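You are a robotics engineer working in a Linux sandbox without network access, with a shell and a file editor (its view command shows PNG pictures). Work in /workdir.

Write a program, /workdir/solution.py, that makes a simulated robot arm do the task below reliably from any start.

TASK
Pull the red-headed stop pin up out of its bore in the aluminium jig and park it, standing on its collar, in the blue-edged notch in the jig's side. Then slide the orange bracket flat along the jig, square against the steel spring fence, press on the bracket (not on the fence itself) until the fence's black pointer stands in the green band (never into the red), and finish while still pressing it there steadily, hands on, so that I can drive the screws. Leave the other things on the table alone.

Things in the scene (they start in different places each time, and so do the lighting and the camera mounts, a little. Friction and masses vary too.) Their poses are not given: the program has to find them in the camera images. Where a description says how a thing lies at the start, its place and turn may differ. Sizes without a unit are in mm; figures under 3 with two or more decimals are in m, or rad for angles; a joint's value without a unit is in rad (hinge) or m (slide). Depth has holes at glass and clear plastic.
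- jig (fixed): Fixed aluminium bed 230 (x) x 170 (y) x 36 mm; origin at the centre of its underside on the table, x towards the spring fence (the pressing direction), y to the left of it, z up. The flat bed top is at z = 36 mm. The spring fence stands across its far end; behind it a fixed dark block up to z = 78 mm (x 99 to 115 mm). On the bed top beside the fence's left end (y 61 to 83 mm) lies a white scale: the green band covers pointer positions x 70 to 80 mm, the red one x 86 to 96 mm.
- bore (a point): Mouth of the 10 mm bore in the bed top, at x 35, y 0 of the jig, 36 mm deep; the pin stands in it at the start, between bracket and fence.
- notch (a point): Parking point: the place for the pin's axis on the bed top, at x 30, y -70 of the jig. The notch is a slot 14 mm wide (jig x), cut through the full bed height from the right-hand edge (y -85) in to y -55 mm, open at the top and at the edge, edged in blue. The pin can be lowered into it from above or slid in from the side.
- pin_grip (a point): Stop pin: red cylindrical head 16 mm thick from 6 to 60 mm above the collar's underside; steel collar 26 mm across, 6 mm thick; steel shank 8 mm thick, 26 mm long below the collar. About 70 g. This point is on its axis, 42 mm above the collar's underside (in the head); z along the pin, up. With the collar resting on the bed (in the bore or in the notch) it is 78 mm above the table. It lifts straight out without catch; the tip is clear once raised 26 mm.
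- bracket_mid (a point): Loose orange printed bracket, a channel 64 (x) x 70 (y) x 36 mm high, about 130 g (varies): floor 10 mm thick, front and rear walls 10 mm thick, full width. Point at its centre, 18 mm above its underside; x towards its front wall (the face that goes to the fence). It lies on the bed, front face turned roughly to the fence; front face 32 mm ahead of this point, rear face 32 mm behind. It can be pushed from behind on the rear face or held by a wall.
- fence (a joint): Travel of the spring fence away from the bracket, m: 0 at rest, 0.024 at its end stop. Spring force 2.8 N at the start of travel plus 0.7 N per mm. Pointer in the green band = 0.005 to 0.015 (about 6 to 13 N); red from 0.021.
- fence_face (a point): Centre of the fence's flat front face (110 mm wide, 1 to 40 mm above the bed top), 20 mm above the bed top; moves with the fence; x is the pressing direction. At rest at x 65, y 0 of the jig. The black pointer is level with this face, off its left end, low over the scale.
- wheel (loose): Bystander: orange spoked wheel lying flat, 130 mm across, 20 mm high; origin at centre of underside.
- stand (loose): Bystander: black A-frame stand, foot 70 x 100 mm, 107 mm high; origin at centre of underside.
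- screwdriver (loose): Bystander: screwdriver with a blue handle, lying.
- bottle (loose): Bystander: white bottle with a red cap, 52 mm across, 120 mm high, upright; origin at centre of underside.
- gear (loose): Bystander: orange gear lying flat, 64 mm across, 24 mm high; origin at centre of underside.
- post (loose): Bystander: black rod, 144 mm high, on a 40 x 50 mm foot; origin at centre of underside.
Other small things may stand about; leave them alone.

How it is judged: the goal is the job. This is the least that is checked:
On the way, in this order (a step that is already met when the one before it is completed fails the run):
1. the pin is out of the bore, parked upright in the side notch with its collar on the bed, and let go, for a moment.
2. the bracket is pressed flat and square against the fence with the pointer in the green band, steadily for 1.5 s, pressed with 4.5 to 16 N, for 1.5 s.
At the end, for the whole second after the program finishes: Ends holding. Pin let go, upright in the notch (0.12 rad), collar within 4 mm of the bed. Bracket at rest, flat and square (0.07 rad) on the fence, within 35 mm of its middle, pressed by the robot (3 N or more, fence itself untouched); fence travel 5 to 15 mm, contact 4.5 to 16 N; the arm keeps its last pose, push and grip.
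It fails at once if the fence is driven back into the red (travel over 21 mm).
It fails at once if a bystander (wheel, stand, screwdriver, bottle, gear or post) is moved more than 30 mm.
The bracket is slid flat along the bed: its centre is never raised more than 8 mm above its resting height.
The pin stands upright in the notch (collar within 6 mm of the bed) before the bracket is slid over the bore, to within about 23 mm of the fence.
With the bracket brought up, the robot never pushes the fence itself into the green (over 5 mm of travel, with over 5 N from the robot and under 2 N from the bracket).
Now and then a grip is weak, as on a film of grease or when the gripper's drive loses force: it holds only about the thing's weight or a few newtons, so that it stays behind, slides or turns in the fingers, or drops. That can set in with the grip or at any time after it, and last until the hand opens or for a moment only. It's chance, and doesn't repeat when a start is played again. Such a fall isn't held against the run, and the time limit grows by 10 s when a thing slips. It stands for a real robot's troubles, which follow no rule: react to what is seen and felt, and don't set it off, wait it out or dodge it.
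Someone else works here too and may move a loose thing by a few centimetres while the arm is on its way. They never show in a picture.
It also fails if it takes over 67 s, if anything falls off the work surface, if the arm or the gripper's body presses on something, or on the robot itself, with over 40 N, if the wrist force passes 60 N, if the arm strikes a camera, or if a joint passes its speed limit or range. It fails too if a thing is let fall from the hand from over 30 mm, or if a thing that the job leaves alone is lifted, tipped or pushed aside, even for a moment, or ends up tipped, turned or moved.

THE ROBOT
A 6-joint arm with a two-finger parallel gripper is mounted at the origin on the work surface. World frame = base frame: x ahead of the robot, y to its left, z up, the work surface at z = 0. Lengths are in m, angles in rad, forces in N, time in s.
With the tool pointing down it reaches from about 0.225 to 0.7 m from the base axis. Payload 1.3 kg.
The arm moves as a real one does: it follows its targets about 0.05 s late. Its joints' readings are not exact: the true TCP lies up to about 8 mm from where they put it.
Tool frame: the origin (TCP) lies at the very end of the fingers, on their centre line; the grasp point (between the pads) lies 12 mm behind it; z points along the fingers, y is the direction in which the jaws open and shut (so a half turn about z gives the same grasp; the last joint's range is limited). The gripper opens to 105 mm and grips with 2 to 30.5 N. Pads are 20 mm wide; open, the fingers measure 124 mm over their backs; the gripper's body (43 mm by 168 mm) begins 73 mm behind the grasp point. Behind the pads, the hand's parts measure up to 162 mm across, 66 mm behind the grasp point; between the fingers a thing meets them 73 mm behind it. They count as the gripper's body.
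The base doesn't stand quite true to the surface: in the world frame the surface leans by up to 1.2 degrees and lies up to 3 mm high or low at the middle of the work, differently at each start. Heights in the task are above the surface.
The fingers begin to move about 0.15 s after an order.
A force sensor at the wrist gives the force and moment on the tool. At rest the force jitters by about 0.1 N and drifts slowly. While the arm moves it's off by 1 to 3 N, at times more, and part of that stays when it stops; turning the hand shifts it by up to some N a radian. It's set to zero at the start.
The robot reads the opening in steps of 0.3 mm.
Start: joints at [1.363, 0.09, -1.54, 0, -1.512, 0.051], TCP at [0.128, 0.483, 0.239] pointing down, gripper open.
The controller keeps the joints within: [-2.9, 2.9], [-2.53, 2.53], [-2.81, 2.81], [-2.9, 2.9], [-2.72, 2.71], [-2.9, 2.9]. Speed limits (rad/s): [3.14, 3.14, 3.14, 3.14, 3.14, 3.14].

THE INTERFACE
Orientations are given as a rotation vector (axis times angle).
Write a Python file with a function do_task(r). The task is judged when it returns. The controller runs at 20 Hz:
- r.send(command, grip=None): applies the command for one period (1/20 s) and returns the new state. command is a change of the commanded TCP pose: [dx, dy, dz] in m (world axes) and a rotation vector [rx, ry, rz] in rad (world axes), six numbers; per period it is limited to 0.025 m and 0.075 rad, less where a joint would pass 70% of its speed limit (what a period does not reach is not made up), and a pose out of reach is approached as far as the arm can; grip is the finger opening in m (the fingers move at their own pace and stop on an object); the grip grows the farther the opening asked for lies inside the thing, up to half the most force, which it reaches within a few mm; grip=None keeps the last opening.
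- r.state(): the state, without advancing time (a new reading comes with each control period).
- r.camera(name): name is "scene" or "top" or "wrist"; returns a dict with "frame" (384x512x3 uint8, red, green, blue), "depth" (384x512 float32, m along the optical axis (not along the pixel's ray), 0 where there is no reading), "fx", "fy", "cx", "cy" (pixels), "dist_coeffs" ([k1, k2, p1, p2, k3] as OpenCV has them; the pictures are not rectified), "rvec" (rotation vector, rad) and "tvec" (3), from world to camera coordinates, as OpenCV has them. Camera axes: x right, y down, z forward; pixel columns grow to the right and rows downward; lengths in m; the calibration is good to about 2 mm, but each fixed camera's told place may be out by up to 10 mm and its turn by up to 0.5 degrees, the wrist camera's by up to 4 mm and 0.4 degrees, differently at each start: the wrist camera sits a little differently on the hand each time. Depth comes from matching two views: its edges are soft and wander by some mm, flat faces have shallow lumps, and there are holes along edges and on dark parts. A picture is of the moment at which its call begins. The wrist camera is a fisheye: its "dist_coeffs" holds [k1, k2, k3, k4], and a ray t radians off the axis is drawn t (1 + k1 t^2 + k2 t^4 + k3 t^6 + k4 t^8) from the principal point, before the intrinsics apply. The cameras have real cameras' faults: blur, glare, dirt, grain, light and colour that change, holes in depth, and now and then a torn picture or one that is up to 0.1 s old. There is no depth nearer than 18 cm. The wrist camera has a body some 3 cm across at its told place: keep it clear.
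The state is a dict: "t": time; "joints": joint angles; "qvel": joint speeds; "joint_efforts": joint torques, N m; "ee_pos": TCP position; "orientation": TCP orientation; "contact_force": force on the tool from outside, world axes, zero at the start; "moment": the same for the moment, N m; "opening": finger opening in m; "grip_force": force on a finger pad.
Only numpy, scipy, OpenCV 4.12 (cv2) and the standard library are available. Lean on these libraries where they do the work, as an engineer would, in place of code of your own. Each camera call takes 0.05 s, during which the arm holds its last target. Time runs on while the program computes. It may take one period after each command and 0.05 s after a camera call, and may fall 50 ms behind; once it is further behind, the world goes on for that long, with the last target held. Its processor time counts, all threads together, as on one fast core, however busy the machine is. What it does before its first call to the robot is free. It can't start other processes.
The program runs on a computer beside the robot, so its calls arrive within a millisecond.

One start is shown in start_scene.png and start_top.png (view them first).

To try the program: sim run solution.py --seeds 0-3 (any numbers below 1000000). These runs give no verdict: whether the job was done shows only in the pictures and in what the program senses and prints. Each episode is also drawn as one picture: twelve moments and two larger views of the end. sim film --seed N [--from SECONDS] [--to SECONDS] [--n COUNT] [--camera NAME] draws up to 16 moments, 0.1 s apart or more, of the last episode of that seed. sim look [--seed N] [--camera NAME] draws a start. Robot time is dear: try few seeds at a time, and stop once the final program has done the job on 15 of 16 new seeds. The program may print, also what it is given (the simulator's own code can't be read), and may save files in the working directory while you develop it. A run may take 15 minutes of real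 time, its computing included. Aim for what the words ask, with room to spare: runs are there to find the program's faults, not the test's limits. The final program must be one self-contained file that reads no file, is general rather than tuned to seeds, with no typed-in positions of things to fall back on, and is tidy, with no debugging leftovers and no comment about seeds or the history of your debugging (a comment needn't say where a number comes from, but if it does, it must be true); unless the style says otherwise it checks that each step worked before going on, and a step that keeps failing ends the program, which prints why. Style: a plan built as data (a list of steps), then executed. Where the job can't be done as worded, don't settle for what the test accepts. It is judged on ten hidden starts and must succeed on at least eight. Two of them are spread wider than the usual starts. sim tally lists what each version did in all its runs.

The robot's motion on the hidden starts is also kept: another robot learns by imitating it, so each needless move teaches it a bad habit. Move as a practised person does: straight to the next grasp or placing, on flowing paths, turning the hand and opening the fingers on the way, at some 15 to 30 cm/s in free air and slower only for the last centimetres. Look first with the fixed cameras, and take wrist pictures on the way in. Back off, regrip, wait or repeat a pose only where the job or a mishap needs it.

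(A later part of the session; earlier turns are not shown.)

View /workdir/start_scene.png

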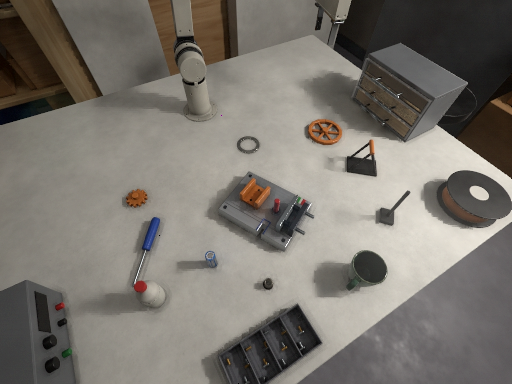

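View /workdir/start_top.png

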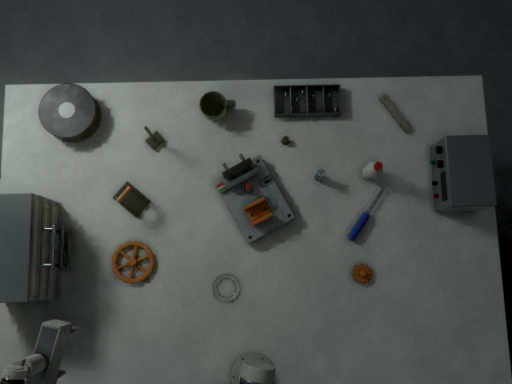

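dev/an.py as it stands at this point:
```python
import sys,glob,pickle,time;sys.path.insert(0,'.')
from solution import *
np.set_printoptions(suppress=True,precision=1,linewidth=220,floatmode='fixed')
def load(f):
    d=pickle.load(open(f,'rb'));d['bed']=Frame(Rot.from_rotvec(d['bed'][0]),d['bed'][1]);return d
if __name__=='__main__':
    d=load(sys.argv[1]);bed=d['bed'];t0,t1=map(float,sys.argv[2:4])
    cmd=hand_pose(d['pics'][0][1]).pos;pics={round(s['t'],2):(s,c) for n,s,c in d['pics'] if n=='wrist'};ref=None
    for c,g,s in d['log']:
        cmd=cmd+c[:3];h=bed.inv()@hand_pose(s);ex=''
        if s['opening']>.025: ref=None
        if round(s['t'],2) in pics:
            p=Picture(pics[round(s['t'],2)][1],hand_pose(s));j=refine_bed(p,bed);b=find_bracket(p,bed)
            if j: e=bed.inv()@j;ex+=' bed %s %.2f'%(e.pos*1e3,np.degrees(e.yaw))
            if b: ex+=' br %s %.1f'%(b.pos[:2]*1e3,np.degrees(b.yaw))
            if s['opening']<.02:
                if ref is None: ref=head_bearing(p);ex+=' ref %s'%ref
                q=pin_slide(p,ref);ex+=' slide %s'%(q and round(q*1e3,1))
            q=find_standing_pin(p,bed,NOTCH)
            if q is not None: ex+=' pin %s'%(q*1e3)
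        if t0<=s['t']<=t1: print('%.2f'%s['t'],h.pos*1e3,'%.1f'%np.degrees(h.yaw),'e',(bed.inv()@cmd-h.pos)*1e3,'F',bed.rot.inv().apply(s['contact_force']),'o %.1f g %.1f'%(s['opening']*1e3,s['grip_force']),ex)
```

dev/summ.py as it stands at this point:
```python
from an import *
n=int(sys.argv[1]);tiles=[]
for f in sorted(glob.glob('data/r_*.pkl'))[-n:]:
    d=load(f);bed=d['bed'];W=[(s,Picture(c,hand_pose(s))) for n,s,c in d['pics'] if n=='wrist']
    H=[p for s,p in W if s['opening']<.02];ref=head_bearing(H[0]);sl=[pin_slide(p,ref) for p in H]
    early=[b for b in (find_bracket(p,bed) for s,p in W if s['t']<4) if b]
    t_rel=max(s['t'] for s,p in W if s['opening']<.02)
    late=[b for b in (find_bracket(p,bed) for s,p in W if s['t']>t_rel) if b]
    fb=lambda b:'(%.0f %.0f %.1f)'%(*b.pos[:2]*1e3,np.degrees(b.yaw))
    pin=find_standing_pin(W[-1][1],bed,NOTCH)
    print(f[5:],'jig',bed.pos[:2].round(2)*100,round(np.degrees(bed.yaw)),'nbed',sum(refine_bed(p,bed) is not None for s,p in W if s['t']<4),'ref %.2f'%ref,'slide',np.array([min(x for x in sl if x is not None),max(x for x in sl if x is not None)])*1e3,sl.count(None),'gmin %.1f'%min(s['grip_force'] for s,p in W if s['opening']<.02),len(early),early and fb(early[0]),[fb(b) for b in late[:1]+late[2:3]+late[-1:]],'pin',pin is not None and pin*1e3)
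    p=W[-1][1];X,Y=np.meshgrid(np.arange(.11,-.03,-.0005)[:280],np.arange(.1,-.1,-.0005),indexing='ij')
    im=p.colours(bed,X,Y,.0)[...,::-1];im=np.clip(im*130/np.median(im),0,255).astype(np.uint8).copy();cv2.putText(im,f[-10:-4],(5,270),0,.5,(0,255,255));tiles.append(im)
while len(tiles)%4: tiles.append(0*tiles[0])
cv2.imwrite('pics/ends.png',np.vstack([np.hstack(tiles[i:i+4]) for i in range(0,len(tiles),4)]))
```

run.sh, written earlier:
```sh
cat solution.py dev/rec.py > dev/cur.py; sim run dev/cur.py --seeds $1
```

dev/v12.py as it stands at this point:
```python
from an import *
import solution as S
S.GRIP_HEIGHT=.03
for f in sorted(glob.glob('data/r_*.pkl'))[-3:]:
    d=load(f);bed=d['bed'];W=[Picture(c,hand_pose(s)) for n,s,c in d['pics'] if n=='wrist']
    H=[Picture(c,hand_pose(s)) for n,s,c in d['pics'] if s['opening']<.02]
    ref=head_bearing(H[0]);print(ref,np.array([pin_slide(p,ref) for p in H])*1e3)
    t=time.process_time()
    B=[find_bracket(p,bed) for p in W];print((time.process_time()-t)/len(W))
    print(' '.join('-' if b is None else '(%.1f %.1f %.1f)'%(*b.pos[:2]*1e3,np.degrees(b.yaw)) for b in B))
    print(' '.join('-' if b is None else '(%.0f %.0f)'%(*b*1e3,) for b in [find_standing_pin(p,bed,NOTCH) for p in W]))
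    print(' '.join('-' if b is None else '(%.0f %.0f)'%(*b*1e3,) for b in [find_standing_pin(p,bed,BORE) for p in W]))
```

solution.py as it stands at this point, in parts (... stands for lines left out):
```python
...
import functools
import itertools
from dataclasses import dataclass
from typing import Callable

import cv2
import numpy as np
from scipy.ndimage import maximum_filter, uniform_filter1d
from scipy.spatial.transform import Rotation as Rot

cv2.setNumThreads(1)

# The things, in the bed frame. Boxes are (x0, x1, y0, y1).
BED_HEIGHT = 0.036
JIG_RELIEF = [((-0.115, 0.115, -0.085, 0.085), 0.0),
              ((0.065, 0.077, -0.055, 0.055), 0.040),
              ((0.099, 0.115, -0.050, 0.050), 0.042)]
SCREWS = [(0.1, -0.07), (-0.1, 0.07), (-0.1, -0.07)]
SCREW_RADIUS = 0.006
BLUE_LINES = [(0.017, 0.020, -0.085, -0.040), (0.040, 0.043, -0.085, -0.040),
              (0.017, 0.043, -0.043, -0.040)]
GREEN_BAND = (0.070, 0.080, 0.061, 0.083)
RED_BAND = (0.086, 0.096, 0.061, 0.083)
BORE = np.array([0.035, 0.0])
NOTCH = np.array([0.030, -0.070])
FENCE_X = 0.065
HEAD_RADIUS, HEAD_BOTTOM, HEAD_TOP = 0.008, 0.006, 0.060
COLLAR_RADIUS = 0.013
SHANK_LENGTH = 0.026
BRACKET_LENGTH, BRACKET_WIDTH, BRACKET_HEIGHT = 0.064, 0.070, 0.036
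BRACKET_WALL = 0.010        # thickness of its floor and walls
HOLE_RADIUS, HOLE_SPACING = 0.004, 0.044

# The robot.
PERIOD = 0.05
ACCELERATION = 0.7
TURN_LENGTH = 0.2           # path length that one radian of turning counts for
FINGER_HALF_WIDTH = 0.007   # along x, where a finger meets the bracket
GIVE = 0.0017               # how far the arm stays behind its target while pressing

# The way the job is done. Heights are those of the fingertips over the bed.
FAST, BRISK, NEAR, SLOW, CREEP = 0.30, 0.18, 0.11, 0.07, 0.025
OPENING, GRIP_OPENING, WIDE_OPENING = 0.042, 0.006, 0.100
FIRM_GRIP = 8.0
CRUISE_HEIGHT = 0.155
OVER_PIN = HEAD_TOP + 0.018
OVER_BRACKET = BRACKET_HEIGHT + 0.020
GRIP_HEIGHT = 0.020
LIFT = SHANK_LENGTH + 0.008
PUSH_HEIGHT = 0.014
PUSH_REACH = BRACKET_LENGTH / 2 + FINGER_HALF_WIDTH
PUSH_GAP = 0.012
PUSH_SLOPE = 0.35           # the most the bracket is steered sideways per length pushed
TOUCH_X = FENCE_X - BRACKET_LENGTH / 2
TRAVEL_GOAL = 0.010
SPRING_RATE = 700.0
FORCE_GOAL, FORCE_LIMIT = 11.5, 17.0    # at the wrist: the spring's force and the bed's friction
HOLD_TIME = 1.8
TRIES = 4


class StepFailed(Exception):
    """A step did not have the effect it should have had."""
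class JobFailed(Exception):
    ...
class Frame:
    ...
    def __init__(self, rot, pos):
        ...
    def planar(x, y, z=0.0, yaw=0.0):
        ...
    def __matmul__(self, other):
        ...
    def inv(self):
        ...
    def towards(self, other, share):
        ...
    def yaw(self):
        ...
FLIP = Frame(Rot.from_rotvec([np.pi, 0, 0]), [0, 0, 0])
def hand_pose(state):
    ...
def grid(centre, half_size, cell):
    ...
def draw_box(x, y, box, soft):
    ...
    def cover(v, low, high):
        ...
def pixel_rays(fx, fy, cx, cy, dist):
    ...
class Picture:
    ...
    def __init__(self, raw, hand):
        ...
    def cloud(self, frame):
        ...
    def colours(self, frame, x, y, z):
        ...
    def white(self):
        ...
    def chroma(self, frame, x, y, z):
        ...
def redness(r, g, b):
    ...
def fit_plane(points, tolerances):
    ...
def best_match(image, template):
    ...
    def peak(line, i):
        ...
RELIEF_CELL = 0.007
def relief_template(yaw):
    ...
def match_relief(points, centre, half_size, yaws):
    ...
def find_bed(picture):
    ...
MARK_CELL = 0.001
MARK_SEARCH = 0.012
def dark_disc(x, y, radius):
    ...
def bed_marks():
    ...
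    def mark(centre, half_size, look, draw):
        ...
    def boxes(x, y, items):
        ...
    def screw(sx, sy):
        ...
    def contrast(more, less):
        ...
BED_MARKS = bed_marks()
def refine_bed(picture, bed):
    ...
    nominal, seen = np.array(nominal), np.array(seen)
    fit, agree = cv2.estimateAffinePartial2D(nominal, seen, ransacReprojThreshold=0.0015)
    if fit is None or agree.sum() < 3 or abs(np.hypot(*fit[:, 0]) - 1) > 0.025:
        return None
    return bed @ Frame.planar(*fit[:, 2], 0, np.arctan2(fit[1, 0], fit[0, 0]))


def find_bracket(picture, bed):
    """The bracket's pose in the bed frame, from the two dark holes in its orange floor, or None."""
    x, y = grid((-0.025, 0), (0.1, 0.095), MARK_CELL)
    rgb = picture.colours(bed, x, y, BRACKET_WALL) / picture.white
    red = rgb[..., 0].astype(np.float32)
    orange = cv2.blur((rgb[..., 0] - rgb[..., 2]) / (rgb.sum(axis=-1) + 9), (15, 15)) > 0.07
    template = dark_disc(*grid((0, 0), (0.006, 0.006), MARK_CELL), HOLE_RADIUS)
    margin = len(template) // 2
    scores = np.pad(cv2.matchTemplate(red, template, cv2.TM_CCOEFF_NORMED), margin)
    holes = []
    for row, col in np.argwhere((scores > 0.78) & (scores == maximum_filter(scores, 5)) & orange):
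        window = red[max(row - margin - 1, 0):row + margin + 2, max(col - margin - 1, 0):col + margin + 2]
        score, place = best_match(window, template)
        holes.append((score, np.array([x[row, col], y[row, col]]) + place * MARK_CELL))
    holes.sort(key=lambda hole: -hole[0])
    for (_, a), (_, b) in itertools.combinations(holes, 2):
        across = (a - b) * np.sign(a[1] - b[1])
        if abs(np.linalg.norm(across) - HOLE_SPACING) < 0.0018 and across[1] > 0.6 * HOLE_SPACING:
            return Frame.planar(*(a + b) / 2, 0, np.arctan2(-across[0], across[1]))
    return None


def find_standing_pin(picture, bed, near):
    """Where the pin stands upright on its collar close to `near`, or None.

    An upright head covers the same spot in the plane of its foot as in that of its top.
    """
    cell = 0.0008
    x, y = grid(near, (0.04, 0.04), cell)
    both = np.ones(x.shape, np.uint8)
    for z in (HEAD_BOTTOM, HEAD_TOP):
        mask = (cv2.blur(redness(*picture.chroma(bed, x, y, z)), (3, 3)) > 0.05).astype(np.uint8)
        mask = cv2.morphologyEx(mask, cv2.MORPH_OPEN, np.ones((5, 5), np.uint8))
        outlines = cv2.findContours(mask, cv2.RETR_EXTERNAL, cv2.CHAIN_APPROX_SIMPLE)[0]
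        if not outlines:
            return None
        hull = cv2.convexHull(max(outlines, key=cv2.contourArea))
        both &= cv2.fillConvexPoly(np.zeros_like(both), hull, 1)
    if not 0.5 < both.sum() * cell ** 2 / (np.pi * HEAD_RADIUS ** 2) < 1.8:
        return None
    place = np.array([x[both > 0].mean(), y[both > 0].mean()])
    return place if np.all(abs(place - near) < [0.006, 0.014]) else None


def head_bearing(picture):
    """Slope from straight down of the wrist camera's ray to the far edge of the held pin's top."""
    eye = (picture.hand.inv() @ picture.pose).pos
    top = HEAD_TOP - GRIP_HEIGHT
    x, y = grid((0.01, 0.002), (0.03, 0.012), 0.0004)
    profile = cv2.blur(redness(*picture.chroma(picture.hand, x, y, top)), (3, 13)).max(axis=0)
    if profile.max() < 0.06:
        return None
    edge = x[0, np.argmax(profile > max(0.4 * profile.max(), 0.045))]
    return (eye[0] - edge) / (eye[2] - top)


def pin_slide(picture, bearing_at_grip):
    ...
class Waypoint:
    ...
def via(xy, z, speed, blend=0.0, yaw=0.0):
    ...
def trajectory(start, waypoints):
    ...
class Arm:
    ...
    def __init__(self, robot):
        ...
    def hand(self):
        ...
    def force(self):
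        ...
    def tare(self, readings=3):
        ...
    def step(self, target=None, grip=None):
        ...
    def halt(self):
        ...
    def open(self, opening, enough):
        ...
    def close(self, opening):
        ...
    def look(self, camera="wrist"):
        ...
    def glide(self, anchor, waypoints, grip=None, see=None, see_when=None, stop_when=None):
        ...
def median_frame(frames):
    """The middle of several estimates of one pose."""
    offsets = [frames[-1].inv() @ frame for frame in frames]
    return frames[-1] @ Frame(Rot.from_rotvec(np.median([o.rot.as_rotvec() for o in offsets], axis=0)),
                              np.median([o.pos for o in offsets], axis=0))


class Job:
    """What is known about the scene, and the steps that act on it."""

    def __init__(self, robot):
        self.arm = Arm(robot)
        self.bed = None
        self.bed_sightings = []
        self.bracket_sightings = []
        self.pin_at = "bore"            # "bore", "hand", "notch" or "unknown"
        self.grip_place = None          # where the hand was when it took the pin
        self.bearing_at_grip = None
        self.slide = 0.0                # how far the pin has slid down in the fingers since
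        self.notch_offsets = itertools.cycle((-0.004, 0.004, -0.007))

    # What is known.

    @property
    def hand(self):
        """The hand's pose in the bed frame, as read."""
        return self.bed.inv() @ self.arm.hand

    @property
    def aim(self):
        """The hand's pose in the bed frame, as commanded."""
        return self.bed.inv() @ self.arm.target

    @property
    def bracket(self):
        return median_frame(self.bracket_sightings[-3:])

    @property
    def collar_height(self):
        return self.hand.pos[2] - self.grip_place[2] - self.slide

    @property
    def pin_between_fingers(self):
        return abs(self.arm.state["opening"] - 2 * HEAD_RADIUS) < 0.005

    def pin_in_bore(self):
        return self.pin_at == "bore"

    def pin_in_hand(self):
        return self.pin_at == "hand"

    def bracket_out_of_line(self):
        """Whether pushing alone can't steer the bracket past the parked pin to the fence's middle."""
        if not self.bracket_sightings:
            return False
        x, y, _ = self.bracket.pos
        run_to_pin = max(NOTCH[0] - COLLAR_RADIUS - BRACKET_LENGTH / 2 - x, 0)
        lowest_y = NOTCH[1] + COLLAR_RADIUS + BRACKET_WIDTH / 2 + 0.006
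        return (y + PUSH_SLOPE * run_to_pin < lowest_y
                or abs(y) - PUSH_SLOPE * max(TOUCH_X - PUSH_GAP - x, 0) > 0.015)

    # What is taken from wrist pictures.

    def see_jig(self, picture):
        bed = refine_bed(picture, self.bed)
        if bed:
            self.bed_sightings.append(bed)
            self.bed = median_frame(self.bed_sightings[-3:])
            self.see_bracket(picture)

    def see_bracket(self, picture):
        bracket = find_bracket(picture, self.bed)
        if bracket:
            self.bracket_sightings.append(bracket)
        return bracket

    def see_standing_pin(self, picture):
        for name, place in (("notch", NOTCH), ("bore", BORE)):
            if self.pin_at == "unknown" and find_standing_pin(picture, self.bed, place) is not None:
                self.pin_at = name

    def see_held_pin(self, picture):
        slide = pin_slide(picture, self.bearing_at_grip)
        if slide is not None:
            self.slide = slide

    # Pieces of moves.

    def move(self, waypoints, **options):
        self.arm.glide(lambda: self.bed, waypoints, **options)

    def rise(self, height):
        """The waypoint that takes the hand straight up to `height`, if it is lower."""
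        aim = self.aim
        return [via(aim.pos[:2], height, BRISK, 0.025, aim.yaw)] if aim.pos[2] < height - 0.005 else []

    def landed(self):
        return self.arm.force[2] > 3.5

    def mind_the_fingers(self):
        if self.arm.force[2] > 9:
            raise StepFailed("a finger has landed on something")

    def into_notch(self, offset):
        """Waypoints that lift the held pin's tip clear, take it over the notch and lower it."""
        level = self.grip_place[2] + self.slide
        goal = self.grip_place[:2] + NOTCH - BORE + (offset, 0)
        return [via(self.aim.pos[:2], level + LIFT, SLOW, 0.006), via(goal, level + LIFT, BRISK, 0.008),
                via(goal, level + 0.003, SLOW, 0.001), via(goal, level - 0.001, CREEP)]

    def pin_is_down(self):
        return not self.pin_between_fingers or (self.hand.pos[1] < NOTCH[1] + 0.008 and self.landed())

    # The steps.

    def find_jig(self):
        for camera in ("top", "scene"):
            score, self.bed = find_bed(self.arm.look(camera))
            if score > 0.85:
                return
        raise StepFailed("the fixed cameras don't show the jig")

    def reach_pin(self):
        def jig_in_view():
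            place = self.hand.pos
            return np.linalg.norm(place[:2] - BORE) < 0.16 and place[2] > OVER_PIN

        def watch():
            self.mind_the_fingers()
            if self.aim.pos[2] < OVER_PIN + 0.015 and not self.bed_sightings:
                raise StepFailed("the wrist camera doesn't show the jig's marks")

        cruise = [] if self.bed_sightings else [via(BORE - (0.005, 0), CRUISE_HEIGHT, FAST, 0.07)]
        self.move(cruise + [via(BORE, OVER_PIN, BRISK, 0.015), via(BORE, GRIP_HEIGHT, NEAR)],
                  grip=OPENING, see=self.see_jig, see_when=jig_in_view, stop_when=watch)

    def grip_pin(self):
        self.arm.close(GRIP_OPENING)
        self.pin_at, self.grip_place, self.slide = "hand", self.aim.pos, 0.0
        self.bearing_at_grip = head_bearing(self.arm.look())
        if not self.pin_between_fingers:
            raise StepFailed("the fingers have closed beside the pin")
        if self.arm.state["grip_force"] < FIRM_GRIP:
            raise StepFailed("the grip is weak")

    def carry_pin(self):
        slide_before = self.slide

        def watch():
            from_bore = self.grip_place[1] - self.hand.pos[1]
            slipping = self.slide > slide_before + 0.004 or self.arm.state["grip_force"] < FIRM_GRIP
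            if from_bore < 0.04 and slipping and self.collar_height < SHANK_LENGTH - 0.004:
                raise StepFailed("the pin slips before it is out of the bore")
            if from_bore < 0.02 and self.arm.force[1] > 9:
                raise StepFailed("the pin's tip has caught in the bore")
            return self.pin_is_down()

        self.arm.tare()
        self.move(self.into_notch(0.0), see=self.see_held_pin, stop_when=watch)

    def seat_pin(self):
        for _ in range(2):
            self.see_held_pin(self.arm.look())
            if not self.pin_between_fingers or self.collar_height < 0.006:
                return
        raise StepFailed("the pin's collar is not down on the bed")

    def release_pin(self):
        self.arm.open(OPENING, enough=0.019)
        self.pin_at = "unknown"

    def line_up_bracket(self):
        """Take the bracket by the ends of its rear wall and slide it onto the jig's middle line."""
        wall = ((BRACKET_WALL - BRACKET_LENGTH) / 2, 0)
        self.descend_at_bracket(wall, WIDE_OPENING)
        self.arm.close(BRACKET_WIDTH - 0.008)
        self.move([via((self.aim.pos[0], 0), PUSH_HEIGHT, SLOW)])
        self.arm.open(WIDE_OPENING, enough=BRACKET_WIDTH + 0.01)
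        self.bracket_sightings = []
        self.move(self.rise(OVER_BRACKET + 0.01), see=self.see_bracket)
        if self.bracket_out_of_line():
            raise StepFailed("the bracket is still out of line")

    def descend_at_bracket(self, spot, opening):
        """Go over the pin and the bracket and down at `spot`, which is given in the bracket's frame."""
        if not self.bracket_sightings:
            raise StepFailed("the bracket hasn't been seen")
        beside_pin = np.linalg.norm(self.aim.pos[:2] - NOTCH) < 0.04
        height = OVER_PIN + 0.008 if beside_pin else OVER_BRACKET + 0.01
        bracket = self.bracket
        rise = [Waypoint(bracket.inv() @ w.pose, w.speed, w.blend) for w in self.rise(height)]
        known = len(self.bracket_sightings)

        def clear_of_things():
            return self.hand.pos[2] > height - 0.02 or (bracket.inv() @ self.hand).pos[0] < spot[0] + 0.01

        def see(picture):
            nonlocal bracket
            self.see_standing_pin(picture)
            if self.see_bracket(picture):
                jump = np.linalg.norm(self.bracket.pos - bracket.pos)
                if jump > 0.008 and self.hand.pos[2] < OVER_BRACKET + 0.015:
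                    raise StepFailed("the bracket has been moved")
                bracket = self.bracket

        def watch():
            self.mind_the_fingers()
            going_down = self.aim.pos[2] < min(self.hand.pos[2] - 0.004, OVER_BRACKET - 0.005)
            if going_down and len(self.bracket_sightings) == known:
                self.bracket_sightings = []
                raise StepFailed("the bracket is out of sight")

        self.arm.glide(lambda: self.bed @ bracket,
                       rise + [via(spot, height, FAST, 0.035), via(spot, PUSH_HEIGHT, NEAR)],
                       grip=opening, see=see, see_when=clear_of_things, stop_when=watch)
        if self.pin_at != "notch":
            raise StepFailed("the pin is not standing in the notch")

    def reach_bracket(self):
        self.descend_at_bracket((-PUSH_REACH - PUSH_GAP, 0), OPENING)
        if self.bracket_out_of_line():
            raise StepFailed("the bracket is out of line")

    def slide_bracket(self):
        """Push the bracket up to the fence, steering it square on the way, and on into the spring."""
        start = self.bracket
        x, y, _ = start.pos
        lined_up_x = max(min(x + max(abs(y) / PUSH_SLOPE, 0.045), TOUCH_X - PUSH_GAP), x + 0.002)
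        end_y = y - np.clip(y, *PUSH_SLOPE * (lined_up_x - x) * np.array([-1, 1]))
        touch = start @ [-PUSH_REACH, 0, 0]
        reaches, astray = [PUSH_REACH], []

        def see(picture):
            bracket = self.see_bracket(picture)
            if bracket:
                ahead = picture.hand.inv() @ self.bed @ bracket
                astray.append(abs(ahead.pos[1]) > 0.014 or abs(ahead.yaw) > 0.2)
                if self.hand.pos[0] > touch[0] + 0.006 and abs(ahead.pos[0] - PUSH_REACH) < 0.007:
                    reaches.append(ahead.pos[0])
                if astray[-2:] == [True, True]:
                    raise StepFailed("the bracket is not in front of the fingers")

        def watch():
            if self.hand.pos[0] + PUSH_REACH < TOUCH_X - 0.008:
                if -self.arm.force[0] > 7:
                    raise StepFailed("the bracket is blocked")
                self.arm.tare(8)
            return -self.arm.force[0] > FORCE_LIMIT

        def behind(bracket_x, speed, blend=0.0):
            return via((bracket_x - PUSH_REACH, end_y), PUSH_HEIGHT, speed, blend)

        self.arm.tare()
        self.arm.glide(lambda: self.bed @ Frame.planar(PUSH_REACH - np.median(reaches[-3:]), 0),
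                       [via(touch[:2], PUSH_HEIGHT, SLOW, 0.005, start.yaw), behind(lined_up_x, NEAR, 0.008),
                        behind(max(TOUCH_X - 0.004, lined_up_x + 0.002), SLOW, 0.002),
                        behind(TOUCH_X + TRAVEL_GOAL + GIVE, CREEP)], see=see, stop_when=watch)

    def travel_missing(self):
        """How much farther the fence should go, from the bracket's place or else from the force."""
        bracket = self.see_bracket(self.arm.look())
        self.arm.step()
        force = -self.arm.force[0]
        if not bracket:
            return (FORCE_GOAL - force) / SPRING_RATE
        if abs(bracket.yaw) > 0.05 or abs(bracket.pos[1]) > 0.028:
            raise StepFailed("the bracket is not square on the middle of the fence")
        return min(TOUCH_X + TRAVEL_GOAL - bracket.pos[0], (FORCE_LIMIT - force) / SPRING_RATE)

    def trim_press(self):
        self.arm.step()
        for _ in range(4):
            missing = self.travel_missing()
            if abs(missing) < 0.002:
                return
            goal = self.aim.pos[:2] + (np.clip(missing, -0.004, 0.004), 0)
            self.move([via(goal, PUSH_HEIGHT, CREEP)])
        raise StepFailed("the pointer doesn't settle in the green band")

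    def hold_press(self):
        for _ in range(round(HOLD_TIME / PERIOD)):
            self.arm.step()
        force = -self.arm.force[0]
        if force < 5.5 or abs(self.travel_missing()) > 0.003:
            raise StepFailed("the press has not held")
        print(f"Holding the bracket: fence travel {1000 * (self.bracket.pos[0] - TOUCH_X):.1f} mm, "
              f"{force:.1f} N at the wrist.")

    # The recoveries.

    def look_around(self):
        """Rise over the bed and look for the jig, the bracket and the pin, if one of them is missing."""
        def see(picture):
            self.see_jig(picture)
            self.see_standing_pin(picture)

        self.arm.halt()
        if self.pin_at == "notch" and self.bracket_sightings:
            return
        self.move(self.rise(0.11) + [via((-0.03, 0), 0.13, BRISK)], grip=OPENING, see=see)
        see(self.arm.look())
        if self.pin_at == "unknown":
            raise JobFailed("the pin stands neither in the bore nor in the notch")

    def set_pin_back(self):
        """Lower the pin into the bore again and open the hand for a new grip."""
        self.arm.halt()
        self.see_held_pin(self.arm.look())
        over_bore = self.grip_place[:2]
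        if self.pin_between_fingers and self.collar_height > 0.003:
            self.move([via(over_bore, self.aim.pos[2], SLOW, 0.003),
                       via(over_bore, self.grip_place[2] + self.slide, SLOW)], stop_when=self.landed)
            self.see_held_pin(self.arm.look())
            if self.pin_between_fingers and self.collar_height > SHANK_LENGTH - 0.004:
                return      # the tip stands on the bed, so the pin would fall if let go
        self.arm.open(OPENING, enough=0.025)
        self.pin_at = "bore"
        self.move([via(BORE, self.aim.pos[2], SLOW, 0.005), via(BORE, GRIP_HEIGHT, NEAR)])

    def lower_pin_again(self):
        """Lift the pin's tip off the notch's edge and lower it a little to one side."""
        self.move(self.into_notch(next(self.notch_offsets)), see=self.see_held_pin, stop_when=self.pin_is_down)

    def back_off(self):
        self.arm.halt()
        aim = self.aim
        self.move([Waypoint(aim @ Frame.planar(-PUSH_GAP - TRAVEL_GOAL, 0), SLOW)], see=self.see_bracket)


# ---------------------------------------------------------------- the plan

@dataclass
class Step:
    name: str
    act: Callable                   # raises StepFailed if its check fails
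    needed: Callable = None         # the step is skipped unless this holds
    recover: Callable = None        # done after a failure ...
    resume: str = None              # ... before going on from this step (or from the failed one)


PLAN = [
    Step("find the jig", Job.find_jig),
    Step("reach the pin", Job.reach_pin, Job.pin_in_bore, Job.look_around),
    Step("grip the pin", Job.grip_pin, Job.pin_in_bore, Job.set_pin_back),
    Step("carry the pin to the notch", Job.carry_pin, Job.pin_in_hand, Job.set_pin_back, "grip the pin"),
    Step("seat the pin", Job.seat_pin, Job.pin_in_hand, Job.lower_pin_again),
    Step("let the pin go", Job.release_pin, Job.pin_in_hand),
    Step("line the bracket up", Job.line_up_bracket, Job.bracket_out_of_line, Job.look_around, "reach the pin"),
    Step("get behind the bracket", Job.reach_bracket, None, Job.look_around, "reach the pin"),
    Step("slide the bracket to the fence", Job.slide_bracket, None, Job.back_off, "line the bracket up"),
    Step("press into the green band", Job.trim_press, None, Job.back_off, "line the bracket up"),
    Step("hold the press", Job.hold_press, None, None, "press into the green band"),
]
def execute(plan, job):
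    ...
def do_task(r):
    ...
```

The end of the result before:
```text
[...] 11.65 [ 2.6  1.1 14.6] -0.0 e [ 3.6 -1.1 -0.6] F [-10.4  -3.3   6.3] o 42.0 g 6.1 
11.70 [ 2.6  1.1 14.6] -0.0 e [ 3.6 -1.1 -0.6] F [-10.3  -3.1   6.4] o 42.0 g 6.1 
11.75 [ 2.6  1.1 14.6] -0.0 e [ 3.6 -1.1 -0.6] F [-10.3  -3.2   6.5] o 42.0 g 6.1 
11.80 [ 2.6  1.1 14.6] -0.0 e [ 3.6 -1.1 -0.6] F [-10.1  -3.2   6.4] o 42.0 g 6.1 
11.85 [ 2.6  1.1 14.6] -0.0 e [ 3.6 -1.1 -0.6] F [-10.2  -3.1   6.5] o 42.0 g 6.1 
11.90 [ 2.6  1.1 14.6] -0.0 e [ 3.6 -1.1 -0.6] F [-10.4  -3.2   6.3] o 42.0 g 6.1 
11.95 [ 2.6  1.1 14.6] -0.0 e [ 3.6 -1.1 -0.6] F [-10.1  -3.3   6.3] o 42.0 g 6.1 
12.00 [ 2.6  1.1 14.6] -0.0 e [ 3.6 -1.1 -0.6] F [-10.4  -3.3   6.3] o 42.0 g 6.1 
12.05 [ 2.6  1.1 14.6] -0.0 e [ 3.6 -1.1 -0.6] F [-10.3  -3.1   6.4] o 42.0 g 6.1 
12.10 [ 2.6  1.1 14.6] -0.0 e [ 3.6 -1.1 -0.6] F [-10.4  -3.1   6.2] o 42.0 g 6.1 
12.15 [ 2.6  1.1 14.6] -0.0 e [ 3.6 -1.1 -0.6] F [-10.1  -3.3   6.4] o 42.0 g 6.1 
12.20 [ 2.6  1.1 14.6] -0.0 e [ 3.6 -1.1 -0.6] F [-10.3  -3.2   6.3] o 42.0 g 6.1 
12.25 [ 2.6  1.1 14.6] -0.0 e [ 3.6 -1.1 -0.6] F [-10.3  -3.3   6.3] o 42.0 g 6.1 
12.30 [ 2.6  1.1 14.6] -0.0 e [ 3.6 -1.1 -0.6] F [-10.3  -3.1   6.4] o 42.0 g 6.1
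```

```bash
cd /workdir; cat > dev/v13.py <<'E'
from an import *
d=load('data/r_1799218023345.pkl');bed=d['bed'];W={round(s['t'],2):Picture(c,hand_pose(s)) for n,s,c in d['pics'] if n=='wrist'}
row=[]
for t in (4.45,5.55,8.0,8.85):
    row.append(cv2.resize(W[t].rgb[140:340,160:320,::-1],(400,500),interpolation=cv2.INTER_CUBIC))
cv2.imwrite('pics/w.png',np.hstack(row))
for t in (4.45,5.55):
    p=W[t];x,y=grid((0.01, 0.002), (0.03, 0.012), 0.0004);print((cv2.blur(redness(*p.chroma(p.hand,x,y,.04)),(3,13)).max(0)[::2]*100).astype(int))
for t,p in W.items():
  if t>7.3:
    x, y = grid((-0.025, 0), (0.1, 0.095), MARK_CELL)
    rgb = p.colours(bed, x, y, BRACKET_WALL) / p.white
    orange = cv2.blur((rgb[..., 0] - rgb[..., 2]) / (rgb.sum(axis=-1) + 9), (15, 15))
    tp = dark_disc(*grid((0, 0), (0.006, 0.006), MARK_CELL), HOLE_RADIUS)
    sc=np.pad(cv2.matchTemplate(rgb[...,0].astype(np.float32),tp,cv2.TM_CCOEFF_NORMED),6)
    print(t,['%.0f %.0f s%.2f o%.2f'%(x[r,c]*1e3,y[r,c]*1e3,sc[r,c],orange[r,c]) for r,c in np.argwhere((sc>.65)&(sc==maximum_filter(sc,5)))])
E
python dev/v13.py
```

View /workdir/pics/w.png

```text
[ 5  4  4  3  3  4  4  4  5  5  5  3  3  4  4  4  6  8 11 15 18 19 19 19 19 20 20 19 18 18 18 19 18 16 14 14 14 13 13 11 11 11 11 11 10 10 12 12 11 12 12 13 12 12 12 13 13 13 14 14 14 14 11  5  2  1  1  0  0  0  0  0  0
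  0  0  0]
[ 9  9  8  6  3  2  2  1  1  1  2  2  2  2  1  2  2  3  8 14 18 21 21 20 21 21 20 20 19 18 18 19 19 18 17 15 14 14 14 14 13 12 11 11 12 13 12 11 11 12 13 12 12 12 13 12 13 12 12 12 12 11  9  5  1  0  0  1  0  0  0  0  0
  0  0  0]
7.4 ['41 -80 s0.82 o-0.00', '20 -51 s0.79 o-0.02', '-39 -30 s0.77 o0.19', '35 -2 s0.69 o-0.01', '-41 14 s0.83 o0.16', '60 52 s0.74 o-0.01', '-92 64 s0.87 o0.00']
7.55 ['-94 -69 s0.78 o-0.01', '-40 -29 s0.78 o0.20', '-42 14 s0.88 o0.19', '-30 30 s0.72 o0.10', '-93 65 s0.82 o-0.01']
7.7 ['-95 -69 s0.76 o-0.01', '31 -3 s0.66 o-0.01', '-42 14 s0.87 o0.15', '-27 32 s0.68 o0.06', '-95 65 s0.76 o-0.01']
7.85 ['18 -78 s0.67 o-0.02', '-96 -68 s0.73 o-0.01', '-39 -30 s0.73 o0.13', '-42 14 s0.90 o0.14', '-26 31 s0.66 o0.08', '-95 65 s0.71 o-0.01']
8.0 ['18 -78 s0.67 o-0.02', '-96 -68 s0.71 o-0.01', '-38 -30 s0.72 o0.13', '-73 -6 s0.67 o0.23', '-42 14 s0.89 o0.14', '-95 65 s0.72 o-0.01']
8.15 ['-95 -68 s0.72 o-0.01', '-39 -30 s0.68 o0.12', '32 -2 s0.69 o-0.01', '-42 14 s0.86 o0.15', '-94 64 s0.73 o-0.01']
8.3 ['-95 -68 s0.69 o-0.01', '-39 -30 s0.66 o0.12', '32 -2 s0.70 o-0.01', '-42 14 s0.89 o0.17', '-93 63 s0.70 o-0.00']
8.55 ['-94 -68 s0.69 o-0.01', '-39 -30 s0.65 o0.12', '32 -2 s0.69 o-0.01', '-42 14 s0.89 o0.17', '-93 63 s0.70 o-0.00']
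8.7 ['19 -77 s0.69 o-0.01', '-94 -68 s0.73 o-0.01', '-21 -34 s0.67 o0.23', '-39 -30 s0.69 o0.13', '33 -1 s0.70 o-0.01', '-42 14 s0.92 o0.19', '-27 31 s0.72 o0.08', '-93 63 s0.78 o0.00']
8.85 ['20 -78 s0.73 o-0.01', '-93 -68 s0.75 o-0.01', '60 -45 s0.66 o-0.02', '-9 -31 s0.75 o0.20', '-26 -29 s0.74 o0.14', '-27 15 s0.91 o0.20', '-12 32 s0.74 o0.08', '-93 63 s0.81 o0.01']
9.0 ['34 -79 s0.70 o0.15', '19 -78 s0.68 o0.01', '-92 -67 s0.74 o-0.01', '7 -28 s0.69 o0.20', '-11 -26 s0.66 o0.14', '-11 17 s0.86 o0.19', '4 34 s0.66 o0.07']
9.15 ['43 -78 s0.69 o0.00', '-89 -67 s0.67 o0.00', '21 -41 s0.66 o0.06', '4 -24 s0.71 o0.14', '5 19 s0.83 o0.19', '20 36 s0.67 o0.08', '-105 80 s0.73 o-0.00']
9.3 ['42 -78 s0.74 o-0.00', '34 -55 s0.66 o-0.01', '16 -24 s0.79 o0.14', '17 20 s0.83 o0.19', '-93 81 s0.72 o-0.00']
9.45 ['42 -78 s0.73 o-0.01', '26 -24 s0.78 o0.14', '27 19 s0.83 o0.19', '-83 81 s0.74 o-0.00']
9.6 ['42 -78 s0.70 o-0.01', '32 -24 s0.70 o0.14', '33 19 s0.84 o0.19', '49 36 s0.67 o0.08', '-76 81 s0.70 o-0.00']
9.75 ['42 -78 s0.69 o-0.01', '34 -24 s0.69 o0.14', '35 19 s0.83 o0.19', '51 36 s0.67 o0.08', '-75 81 s0.72 o-0.01']
9.9 ['42 -78 s0.70 o-0.01', '37 -24 s0.73 o0.14', '38 19 s0.84 o0.19', '53 36 s0.65 o0.07', '-73 81 s0.72 o-0.01']
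10.05 ['42 -78 s0.66 o-0.01', '40 -24 s0.78 o0.14', '41 19 s0.83 o0.19', '56 36 s0.66 o0.07', '-69 81 s0.72 o-0.00']
10.2 ['41 -24 s0.76 o0.14', '42 19 s0.83 o0.19', '-68 81 s0.67 o-0.01']
10.6 ['43 -78 s0.68 o-0.01', '44 -24 s0.72 o0.14', '45 19 s0.81 o0.19', '-65 81 s0.71 o-0.00']
12.5 ['43 -78 s0.66 o-0.01', '44 -24 s0.79 o0.14', '45 19 s0.82 o0.19', '60 36 s0.65 o0.08', '-66 81 s0.75 o-0.01']
```

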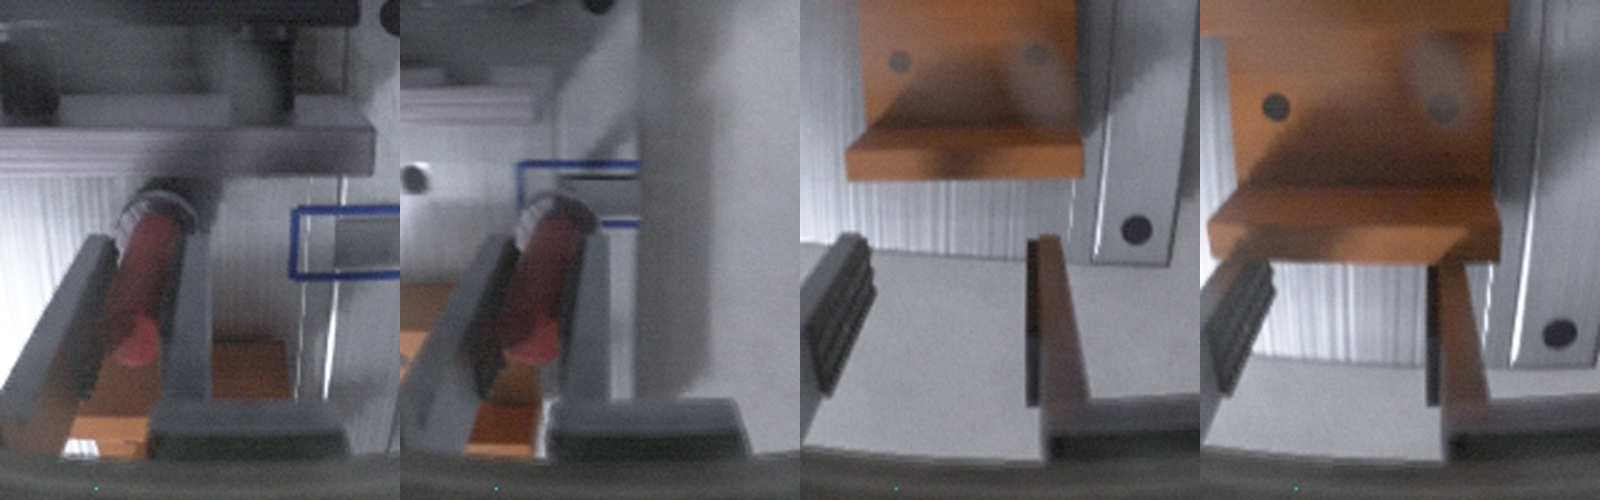

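```bash
cd /workdir; python - <<'E'
s=open('solution.py').read()
def rep(a,b):
    global s
    assert a in s,a
    s=s.replace(a,b)
def cut(a,b,new):
    global s
    i=s.index(a);j=s.index(b,i);s=s[:i]+new+s[j:]
rep("import maximum_filter,","import label, maximum_filter,")
cut("def find_bracket","def find_standing_pin",'''def find_holes(picture, bed):
    """Score and place of every spot that might be a hole in the bracket's orange floor."""
    x, y = grid((-0.025, 0), (0.1, 0.095), MARK_CELL)
    rgb = (picture.colours(bed, x, y, BRACKET_WALL) / picture.white).astype(np.float32)
    image = rgb[..., 0] - 0.7 * rgb[..., 2]
    in_orange = cv2.blur((rgb[..., 0] - rgb[..., 2]) / (rgb.sum(axis=-1) + 9), (15, 15)) > 0.05
    template = dark_disc(*grid((0, 0), (0.006, 0.006), MARK_CELL), HOLE_RADIUS)
    margin = len(template) // 2 + 1
    scores = np.pad(cv2.matchTemplate(image, template, cv2.TM_CCOEFF_NORMED)[1:-1, 1:-1], margin)
    for row, col in np.argwhere((scores > 0.6) & (scores == maximum_filter(scores, 5)) & in_orange):
        score, place = best_match(image[row - margin:row + margin + 1, col - margin:col + margin + 1], template)
        yield score, np.array([x[row, col], y[row, col]]) + place * MARK_CELL


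def find_bracket(picture, bed):
    """The bracket's pose in the bed frame, or None: a pair of holes with orange walls around it."""
    wall_x = (BRACKET_LENGTH - BRACKET_WALL) / 2
    wall_tops = np.meshgrid([-wall_x, wall_x], np.linspace(-0.4, 0.4, 8) * BRACKET_WIDTH)
    best, best_score = None, 1.55
    for (score_a, a), (score_b, b) in itertools.combinations(find_holes(picture, bed), 2):
        across = (a - b) * np.sign(a[1] - b[1])
        if (score_a + score_b > best_score and across[1] > 0.6 * HOLE_SPACING
                and abs(np.linalg.norm(across) - HOLE_SPACING) < 0.0018):
            bracket = Frame.planar(*(a + b) / 2, 0, np.arctan2(-across[0], across[1]))
            r, _, b = picture.chroma(bed @ bracket, *wall_tops, BRACKET_HEIGHT)
            if np.mean(r - b > 0.06) > 0.7:
                best, best_score = bracket, score_a + score_b
    return best


''')
rep('''    edge = x[0, np.argmax(profile > max(0.4 * profile.max(), 0.045))]
''','''    runs, _ = label(profile > max(0.35 * profile.max(), 0.045))
    edge = x[0, np.argmax(runs == np.bincount(runs, profile * (runs > 0)).argmax())]
''')
rep("GIVE = 0.0017 ","GIVE = 0.0025 ")
rep("FORCE_GOAL, FORCE_LIMIT = 11.5","FORCE_GOAL, FORCE_LIMIT = 10.8")
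rep('''        self.notch_offsets =''','''        self.reaches = []               # measured distances from the pushing hand to the bracket's centre
        self.notch_offsets =''')
rep('''    @property
    def pin_between_fingers''','''    @property
    def reach(self):
        return np.median(self.reaches[-3:] or [PUSH_REACH])

    @property
    def travel(self):
        """The fence's travel, from the bracket's place if that was seen and else from the force."""
        if self.reaches:
            return self.hand.pos[0] + self.reach - TOUCH_X
        return TRAVEL_GOAL - (FORCE_GOAL + self.arm.force[0]) / SPRING_RATE

    @property
    def pin_between_fingers''')
rep("reaches, astray = [PUSH_REACH], []","self.reaches, astray = [], []")
rep("                    reaches.append(ahead","                    self.reaches.append(ahead")
rep("np.median(reaches[-3:])","self.reach")
cut("    def travel_missing","    # The recoveries",'''    def see_pressed_bracket(self):
        """Check that the bracket lies square on the fence, and measure its place again."""
        self.arm.step()
        bracket = self.see_bracket(self.arm.look())
        if bracket:
            if abs(bracket.yaw) > 0.05 or abs(bracket.pos[1]) > 0.028:
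                raise StepFailed("the bracket is not square on the middle of the fence")
            self.reaches = self.reaches[-1:] + 2 * [bracket.pos[0] - self.hand.pos[0]]

    def trim_press(self):
        for _ in range(4):
            self.see_pressed_bracket()
            missing = TRAVEL_GOAL - self.travel
            if abs(missing) < 0.002:
                return
            if missing > 0 and -self.arm.force[0] > FORCE_LIMIT:
                raise StepFailed("the bracket is blocked")
            goal = self.aim.pos[:2] + (np.clip(missing, -0.004, 0.004), 0)
            self.move([via(goal, PUSH_HEIGHT, CREEP)])
        raise StepFailed("the pointer doesn't settle in the green band")

    def hold_press(self):
        for _ in range(round(HOLD_TIME / PERIOD)):
            self.arm.step()
        self.see_pressed_bracket()
        force = -self.arm.force[0]
        if force < 5.5 or abs(self.travel - TRAVEL_GOAL) > 0.003:
            raise StepFailed("the press has not held")
        print(f"Holding the bracket: fence travel {1000 * self.travel:.1f} mm, {force:.1f} N at the wrist.")

''')
rep("self.reaches = self.reaches[-1:] + 2 * [bracket.pos[0] - self.hand.pos[0]]","self.reaches = [bracket.pos[0] - self.hand.pos[0]]")
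rep('''Job.hold_press, None, None, "press into the green band"''','''Job.hold_press, None, Job.back_off, "line the bracket up"''')
open('solution.py','w').write(s)
E
cat > dev/v12.py <<'E'
from an import *
for f in sorted(glob.glob('data/r_*.pkl'))[-int(sys.argv[1]):]:
    d=load(f);bed=d['bed'];W=[Picture(c,hand_pose(s)) for n,s,c in d['pics'] if n=='wrist']
    t=time.process_time()
    B=[find_bracket(p,bed) for p in W];print(f,(time.process_time()-t)/len(W))
    print(' '.join('-' if b is None else '(%.0f %.0f %.0f)'%(*b.pos[:2]*1e3,np.degrees(b.yaw)) for b in B))
E
python dev/v12.py 7; python dev/summ.py 4; sh dev/run.sh 7-12 | grep -v drawn; python dev/summ.py 6
```

```text
data/r_1799217666376.pkl 0.0067385800487804876
(-43 -9 1) (-43 -9 1) (-43 -9 0) - - - - - - - - - - - - - - - (-42 -10 1) (-43 -10 1) (-43 -11 1) (-43 -11 1) (-43 -11 1) (-43 -11 1) (-41 -11 0) (-29 -10 0) (-17 -7 0) (-5 -4 0) (6 -2 0) (15 -1 0) (20 -0 0) (25 -0 0) (29 -0 0) (33 -0 0) (36 -1 0) (39 -1 0) (40 -1 0) (40 -1 0) (40 -1 0) (40 -1 0) (40 -1 0)
data/r_1799217666548.pkl 0.00872979573809524
(-49 2 -6) (-49 2 -5) (-49 3 -5) - - - - - - - - - - - - - - (-48 3 -6) (-49 3 -5) (-49 3 -5) (-49 3 -5) (-49 3 -5) (-49 3 -5) (-49 3 -5) (-48 3 -5) (-36 2 -4) (-25 2 -3) (-13 2 -2) (-2 1 -1) (8 1 -1) (16 1 -0) (20 1 -0) (24 1 -0) (28 1 -0) (32 1 -0) (35 1 -0) (38 1 -0) (38 1 -0) (38 1 -0) (38 1 -0) (38 1 -0) (38 1 -0)
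data/r_1799217667087.pkl 0.005424199333333337
(-44 9 -9) (-44 9 -8) (-44 9 -8) - (-44 9 -8) (-44 9 -8) - - - - - - - - - - - (-43 9 -9) (-44 9 -9) (-44 9 -8) (-44 9 -7) (-43 8 -7) (-43 8 -7) (-43 8 -7) (-41 8 -8) (-29 6 -7) (-19 5 -5) (-9 4 -3) (1 2 -2) (10 1 -1) (17 1 -0) (21 1 -0) (25 1 -0) (29 1 -0) (33 1 -0) (36 1 -0) (39 1 -0) (39 1 -0) (39 1 -0) (39 1 -0) (39 1 -0) (39 1 -0)
data/r_1799218020861.pkl 0.00491527730232558
(-40 -7 0) (-40 -7 0) (-40 -7 0) - - - - - - - - - - - - - - - - - - - - (-38 -8 -1) (-39 -8 -0) (-39 -8 0) (-39 -8 0) (-39 -8 0) (-39 -9 0) (-39 -9 0) (-39 -9 0) (-38 -9 0) (-23 -7 0) (-7 -4 0) (8 -1 -0) (19 -1 0) (28 -1 -0) (33 -1 -0) (36 -1 -0) (39 -1 -0) (41 -1 -0) (42 -1 -0) (42 -1 -0)
data/r_1799218020884.pkl 0.004951852833333331
(-36 1 -1) (-36 1 -1) (-37 1 -1) - - - - - - - - - - - - - - - - - - - - (-36 1 -2) (-36 1 -1) (-36 1 -0) (-36 1 -0) (-36 1 -0) (-36 1 -0) (-36 1 -0) (-36 1 -0) (-36 1 -0) (-20 1 0) (-3 1 0) (11 1 0) (22 1 0) (30 1 0) (34 1 0) (36 1 -0) (39 1 -0) (42 1 -0) (42 1 -0)
data/r_1799218021720.pkl 0.005035249795454545
(-55 10 -4) (-54 10 -4) - - - (-55 10 -4) - - - - - - - - - - - - - - - - - - (-53 9 -4) (-54 9 -4) (-54 9 -4) (-54 9 -4) (-54 9 -4) (-54 9 -4) (-54 9 -4) (-51 9 -3) (-36 6 -2) (-20 3 -1) (-7 1 -0) (4 -0 -0) (13 -0 -0) (23 -0 -0) (31 -0 -0) (34 -0 -0) (37 -0 -0) (40 -0 -0) (42 -0 -0) (42 -0 -0)
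data/r_1799218023345.pkl 0.004930914863636363
(-41 -7 3) (-41 -7 3) (-41 -7 3) - - - - - - - - - - - - - - - - - - - - (-40 -8 2) (-41 -8 3) (-41 -8 3) (-41 -8 4) (-41 -8 4) (-40 -8 4) (-40 -8 4) (-40 -8 4) (-40 -8 4) (-26 -7 2) (-10 -5 1) (5 -3 0) (17 -2 -0) (27 -2 -0) (33 -3 -0) (35 -3 -0) (38 -3 -0) (41 -3 -0) (42 -3 -0) (44 -3 -0) (44 -3 -0)
r_1799218020861.pkl jig [58.0 -1.0] 5 nbed 8 ref 0.75 slide [-0.5  0.5] 0 gmin 15.2 3 (-40 -7 0.1) ['(-38 -8 -0.8)', '(-39 -8 0.0)', '(42 -1 -0.1)'] pin [ 31.1 -69.8]
r_1799218020884.pkl jig [65.0  7.0] -26 nbed 8 ref 0.77 slide [0.0 2.7] 0 gmin 15.2 3 (-36 1 -0.9) ['(-36 1 -1.8)', '(-36 1 -0.4)', '(42 1 -0.2)'] pin [ 31.8 -67.2]
r_1799218021720.pkl jig [53.0 -5.0] -14 nbed 8 ref 0.75 slide [-0.5  0.5] 0 gmin 15.2 3 (-55 10 -3.9) ['(-53 9 -3.8)', '(-54 9 -3.6)', '(42 -0 -0.0)'] pin [ 30.7 -69.7]
r_1799218023345.pkl jig [65.0  6.0] -8 nbed 8 ref 0.76 slide [-0.0  2.7] 0 gmin 11.8 3 (-41 -7 3.1) ['(-40 -8 2.4)', '(-41 -8 3.3)', '(44 -3 -0.4)'] pin [ 31.0 -70.4]
seed 7: ran (13.2 s, 0.05 s of it while the program computed)
  peaks (forces smoothed over 0.04 s; joint_speed as a share of its limit): {'wrist_N': 12.01, 'joint_speed': 0.25}
  printed:
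    Holding the bracket: fence travel 9.4 mm, 9.2 N at the wrist.
    data/r_1799218115155.pkl
seed 8: ran (13.42 s, 0.07 s of it while the program computed)
  peaks (forces smoothed over 0.04 s; joint_speed as a share of its limit): {'wrist_N': 12.02, 'joint_speed': 0.46}
  printed:
    Holding the bracket: fence travel 10.0 mm, 10.0 N at the wrist.
    data/r_1799218115508.pkl
seed 9: ran (13.8 s, 0.1 s of it while the program computed)
  peaks (forces smoothed over 0.04 s; joint_speed as a share of its limit): {'wrist_N': 12.7, 'joint_speed': 0.5}
  printed:
    Holding the bracket: fence travel 9.8 mm, 9.5 N at the wrist.
    data/r_1799218115213.pkl
seed 10: ran (14.24 s, 0.14 s of it while the program computed)
  peaks (forces smoothed over 0.04 s; joint_speed as a share of its limit): {'wrist_N': 12.67, 'joint_speed': 0.37}
  printed:
    Holding the bracket: fence travel 9.6 mm, 9.1 N at the wrist.
    data/r_1799218114455.pkl
seed 11: ran (13.15 s)
  peaks (forces smoothed over 0.04 s; joint_speed as a share of its limit): {'wrist_N': 12.82, 'joint_speed': 0.24}
  printed:
    Holding the bracket: fence travel 9.2 mm, 9.8 N at the wrist.
    data/r_1799218141308.pkl
seed 12: ran (13.36 s, 0.11 s of it while the program computed)
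  peaks (forces smoothed over 0.04 s; joint_speed as a share of its limit): {'wrist_N': 13.25, 'joint_speed': 0.24}
  printed:
    Holding the bracket: fence travel 9.7 mm, 10.0 N at the wrist.
    data/r_1799218142946.pkl
6 run
r_1799218114455.pkl jig [ 56.0 -14.0] -22 nbed 8 ref 0.75 slide [-0.5  0.5] 0 gmin 15.0 3 (-47 9 -2.7) ['(-46 9 -2.8)', '(-46 9 -2.4)', '(43 1 -0.3)'] pin [ 30.9 -67.7]
r_1799218115155.pkl jig [58.0 17.0] -17 nbed 8 ref 0.76 slide [-0.5  1.6] 0 gmin 15.2 4 (-39 -1 -3.5) ['(-37 -1 -3.8)', '(-38 -0 -3.1)', '(42 1 -0.1)'] pin [ 31.8 -66.9]
r_1799218115213.pkl jig [62.0 -2.0] 17 nbed 8 ref 0.75 slide [-0.5  0.0] 0 gmin 15.2 2 (-54 -1 -5.4) ['(-53 -2 -5.2)', '(-54 -2 -5.8)', '(43 -2 -0.0)'] pin [ 30.2 -71.2]
r_1799218115508.pkl jig [61.0 23.0] 18 nbed 7 ref 0.76 slide [-0.5  0.5] 0 gmin 15.2 3 (-53 -1 -3.5) ['(-51 -1 -3.9)', '(-52 -1 -3.5)', '(43 -0 -0.2)'] pin [ 30.2 -70.8]
r_1799218141308.pkl jig [53.0 10.0] -30 nbed 8 ref 0.77 slide [0.0 3.8] 0 gmin 15.2 4 (-34 0 -0.4) ['(-34 2 -0.2)', '(-35 2 0.1)', '(42 1 -0.2)'] pin [ 30.0 -69.9]
r_1799218142946.pkl jig [51.0  2.0] -20 nbed 8 ref 0.74 slide [-0.5  0.5] 0 gmin 15.2 4 (-37 7 1.3) ['(-34 7 1.4)', '(-36 7 1.1)', '(43 1 0.0)'] pin [ 30.1 -69.1]
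```

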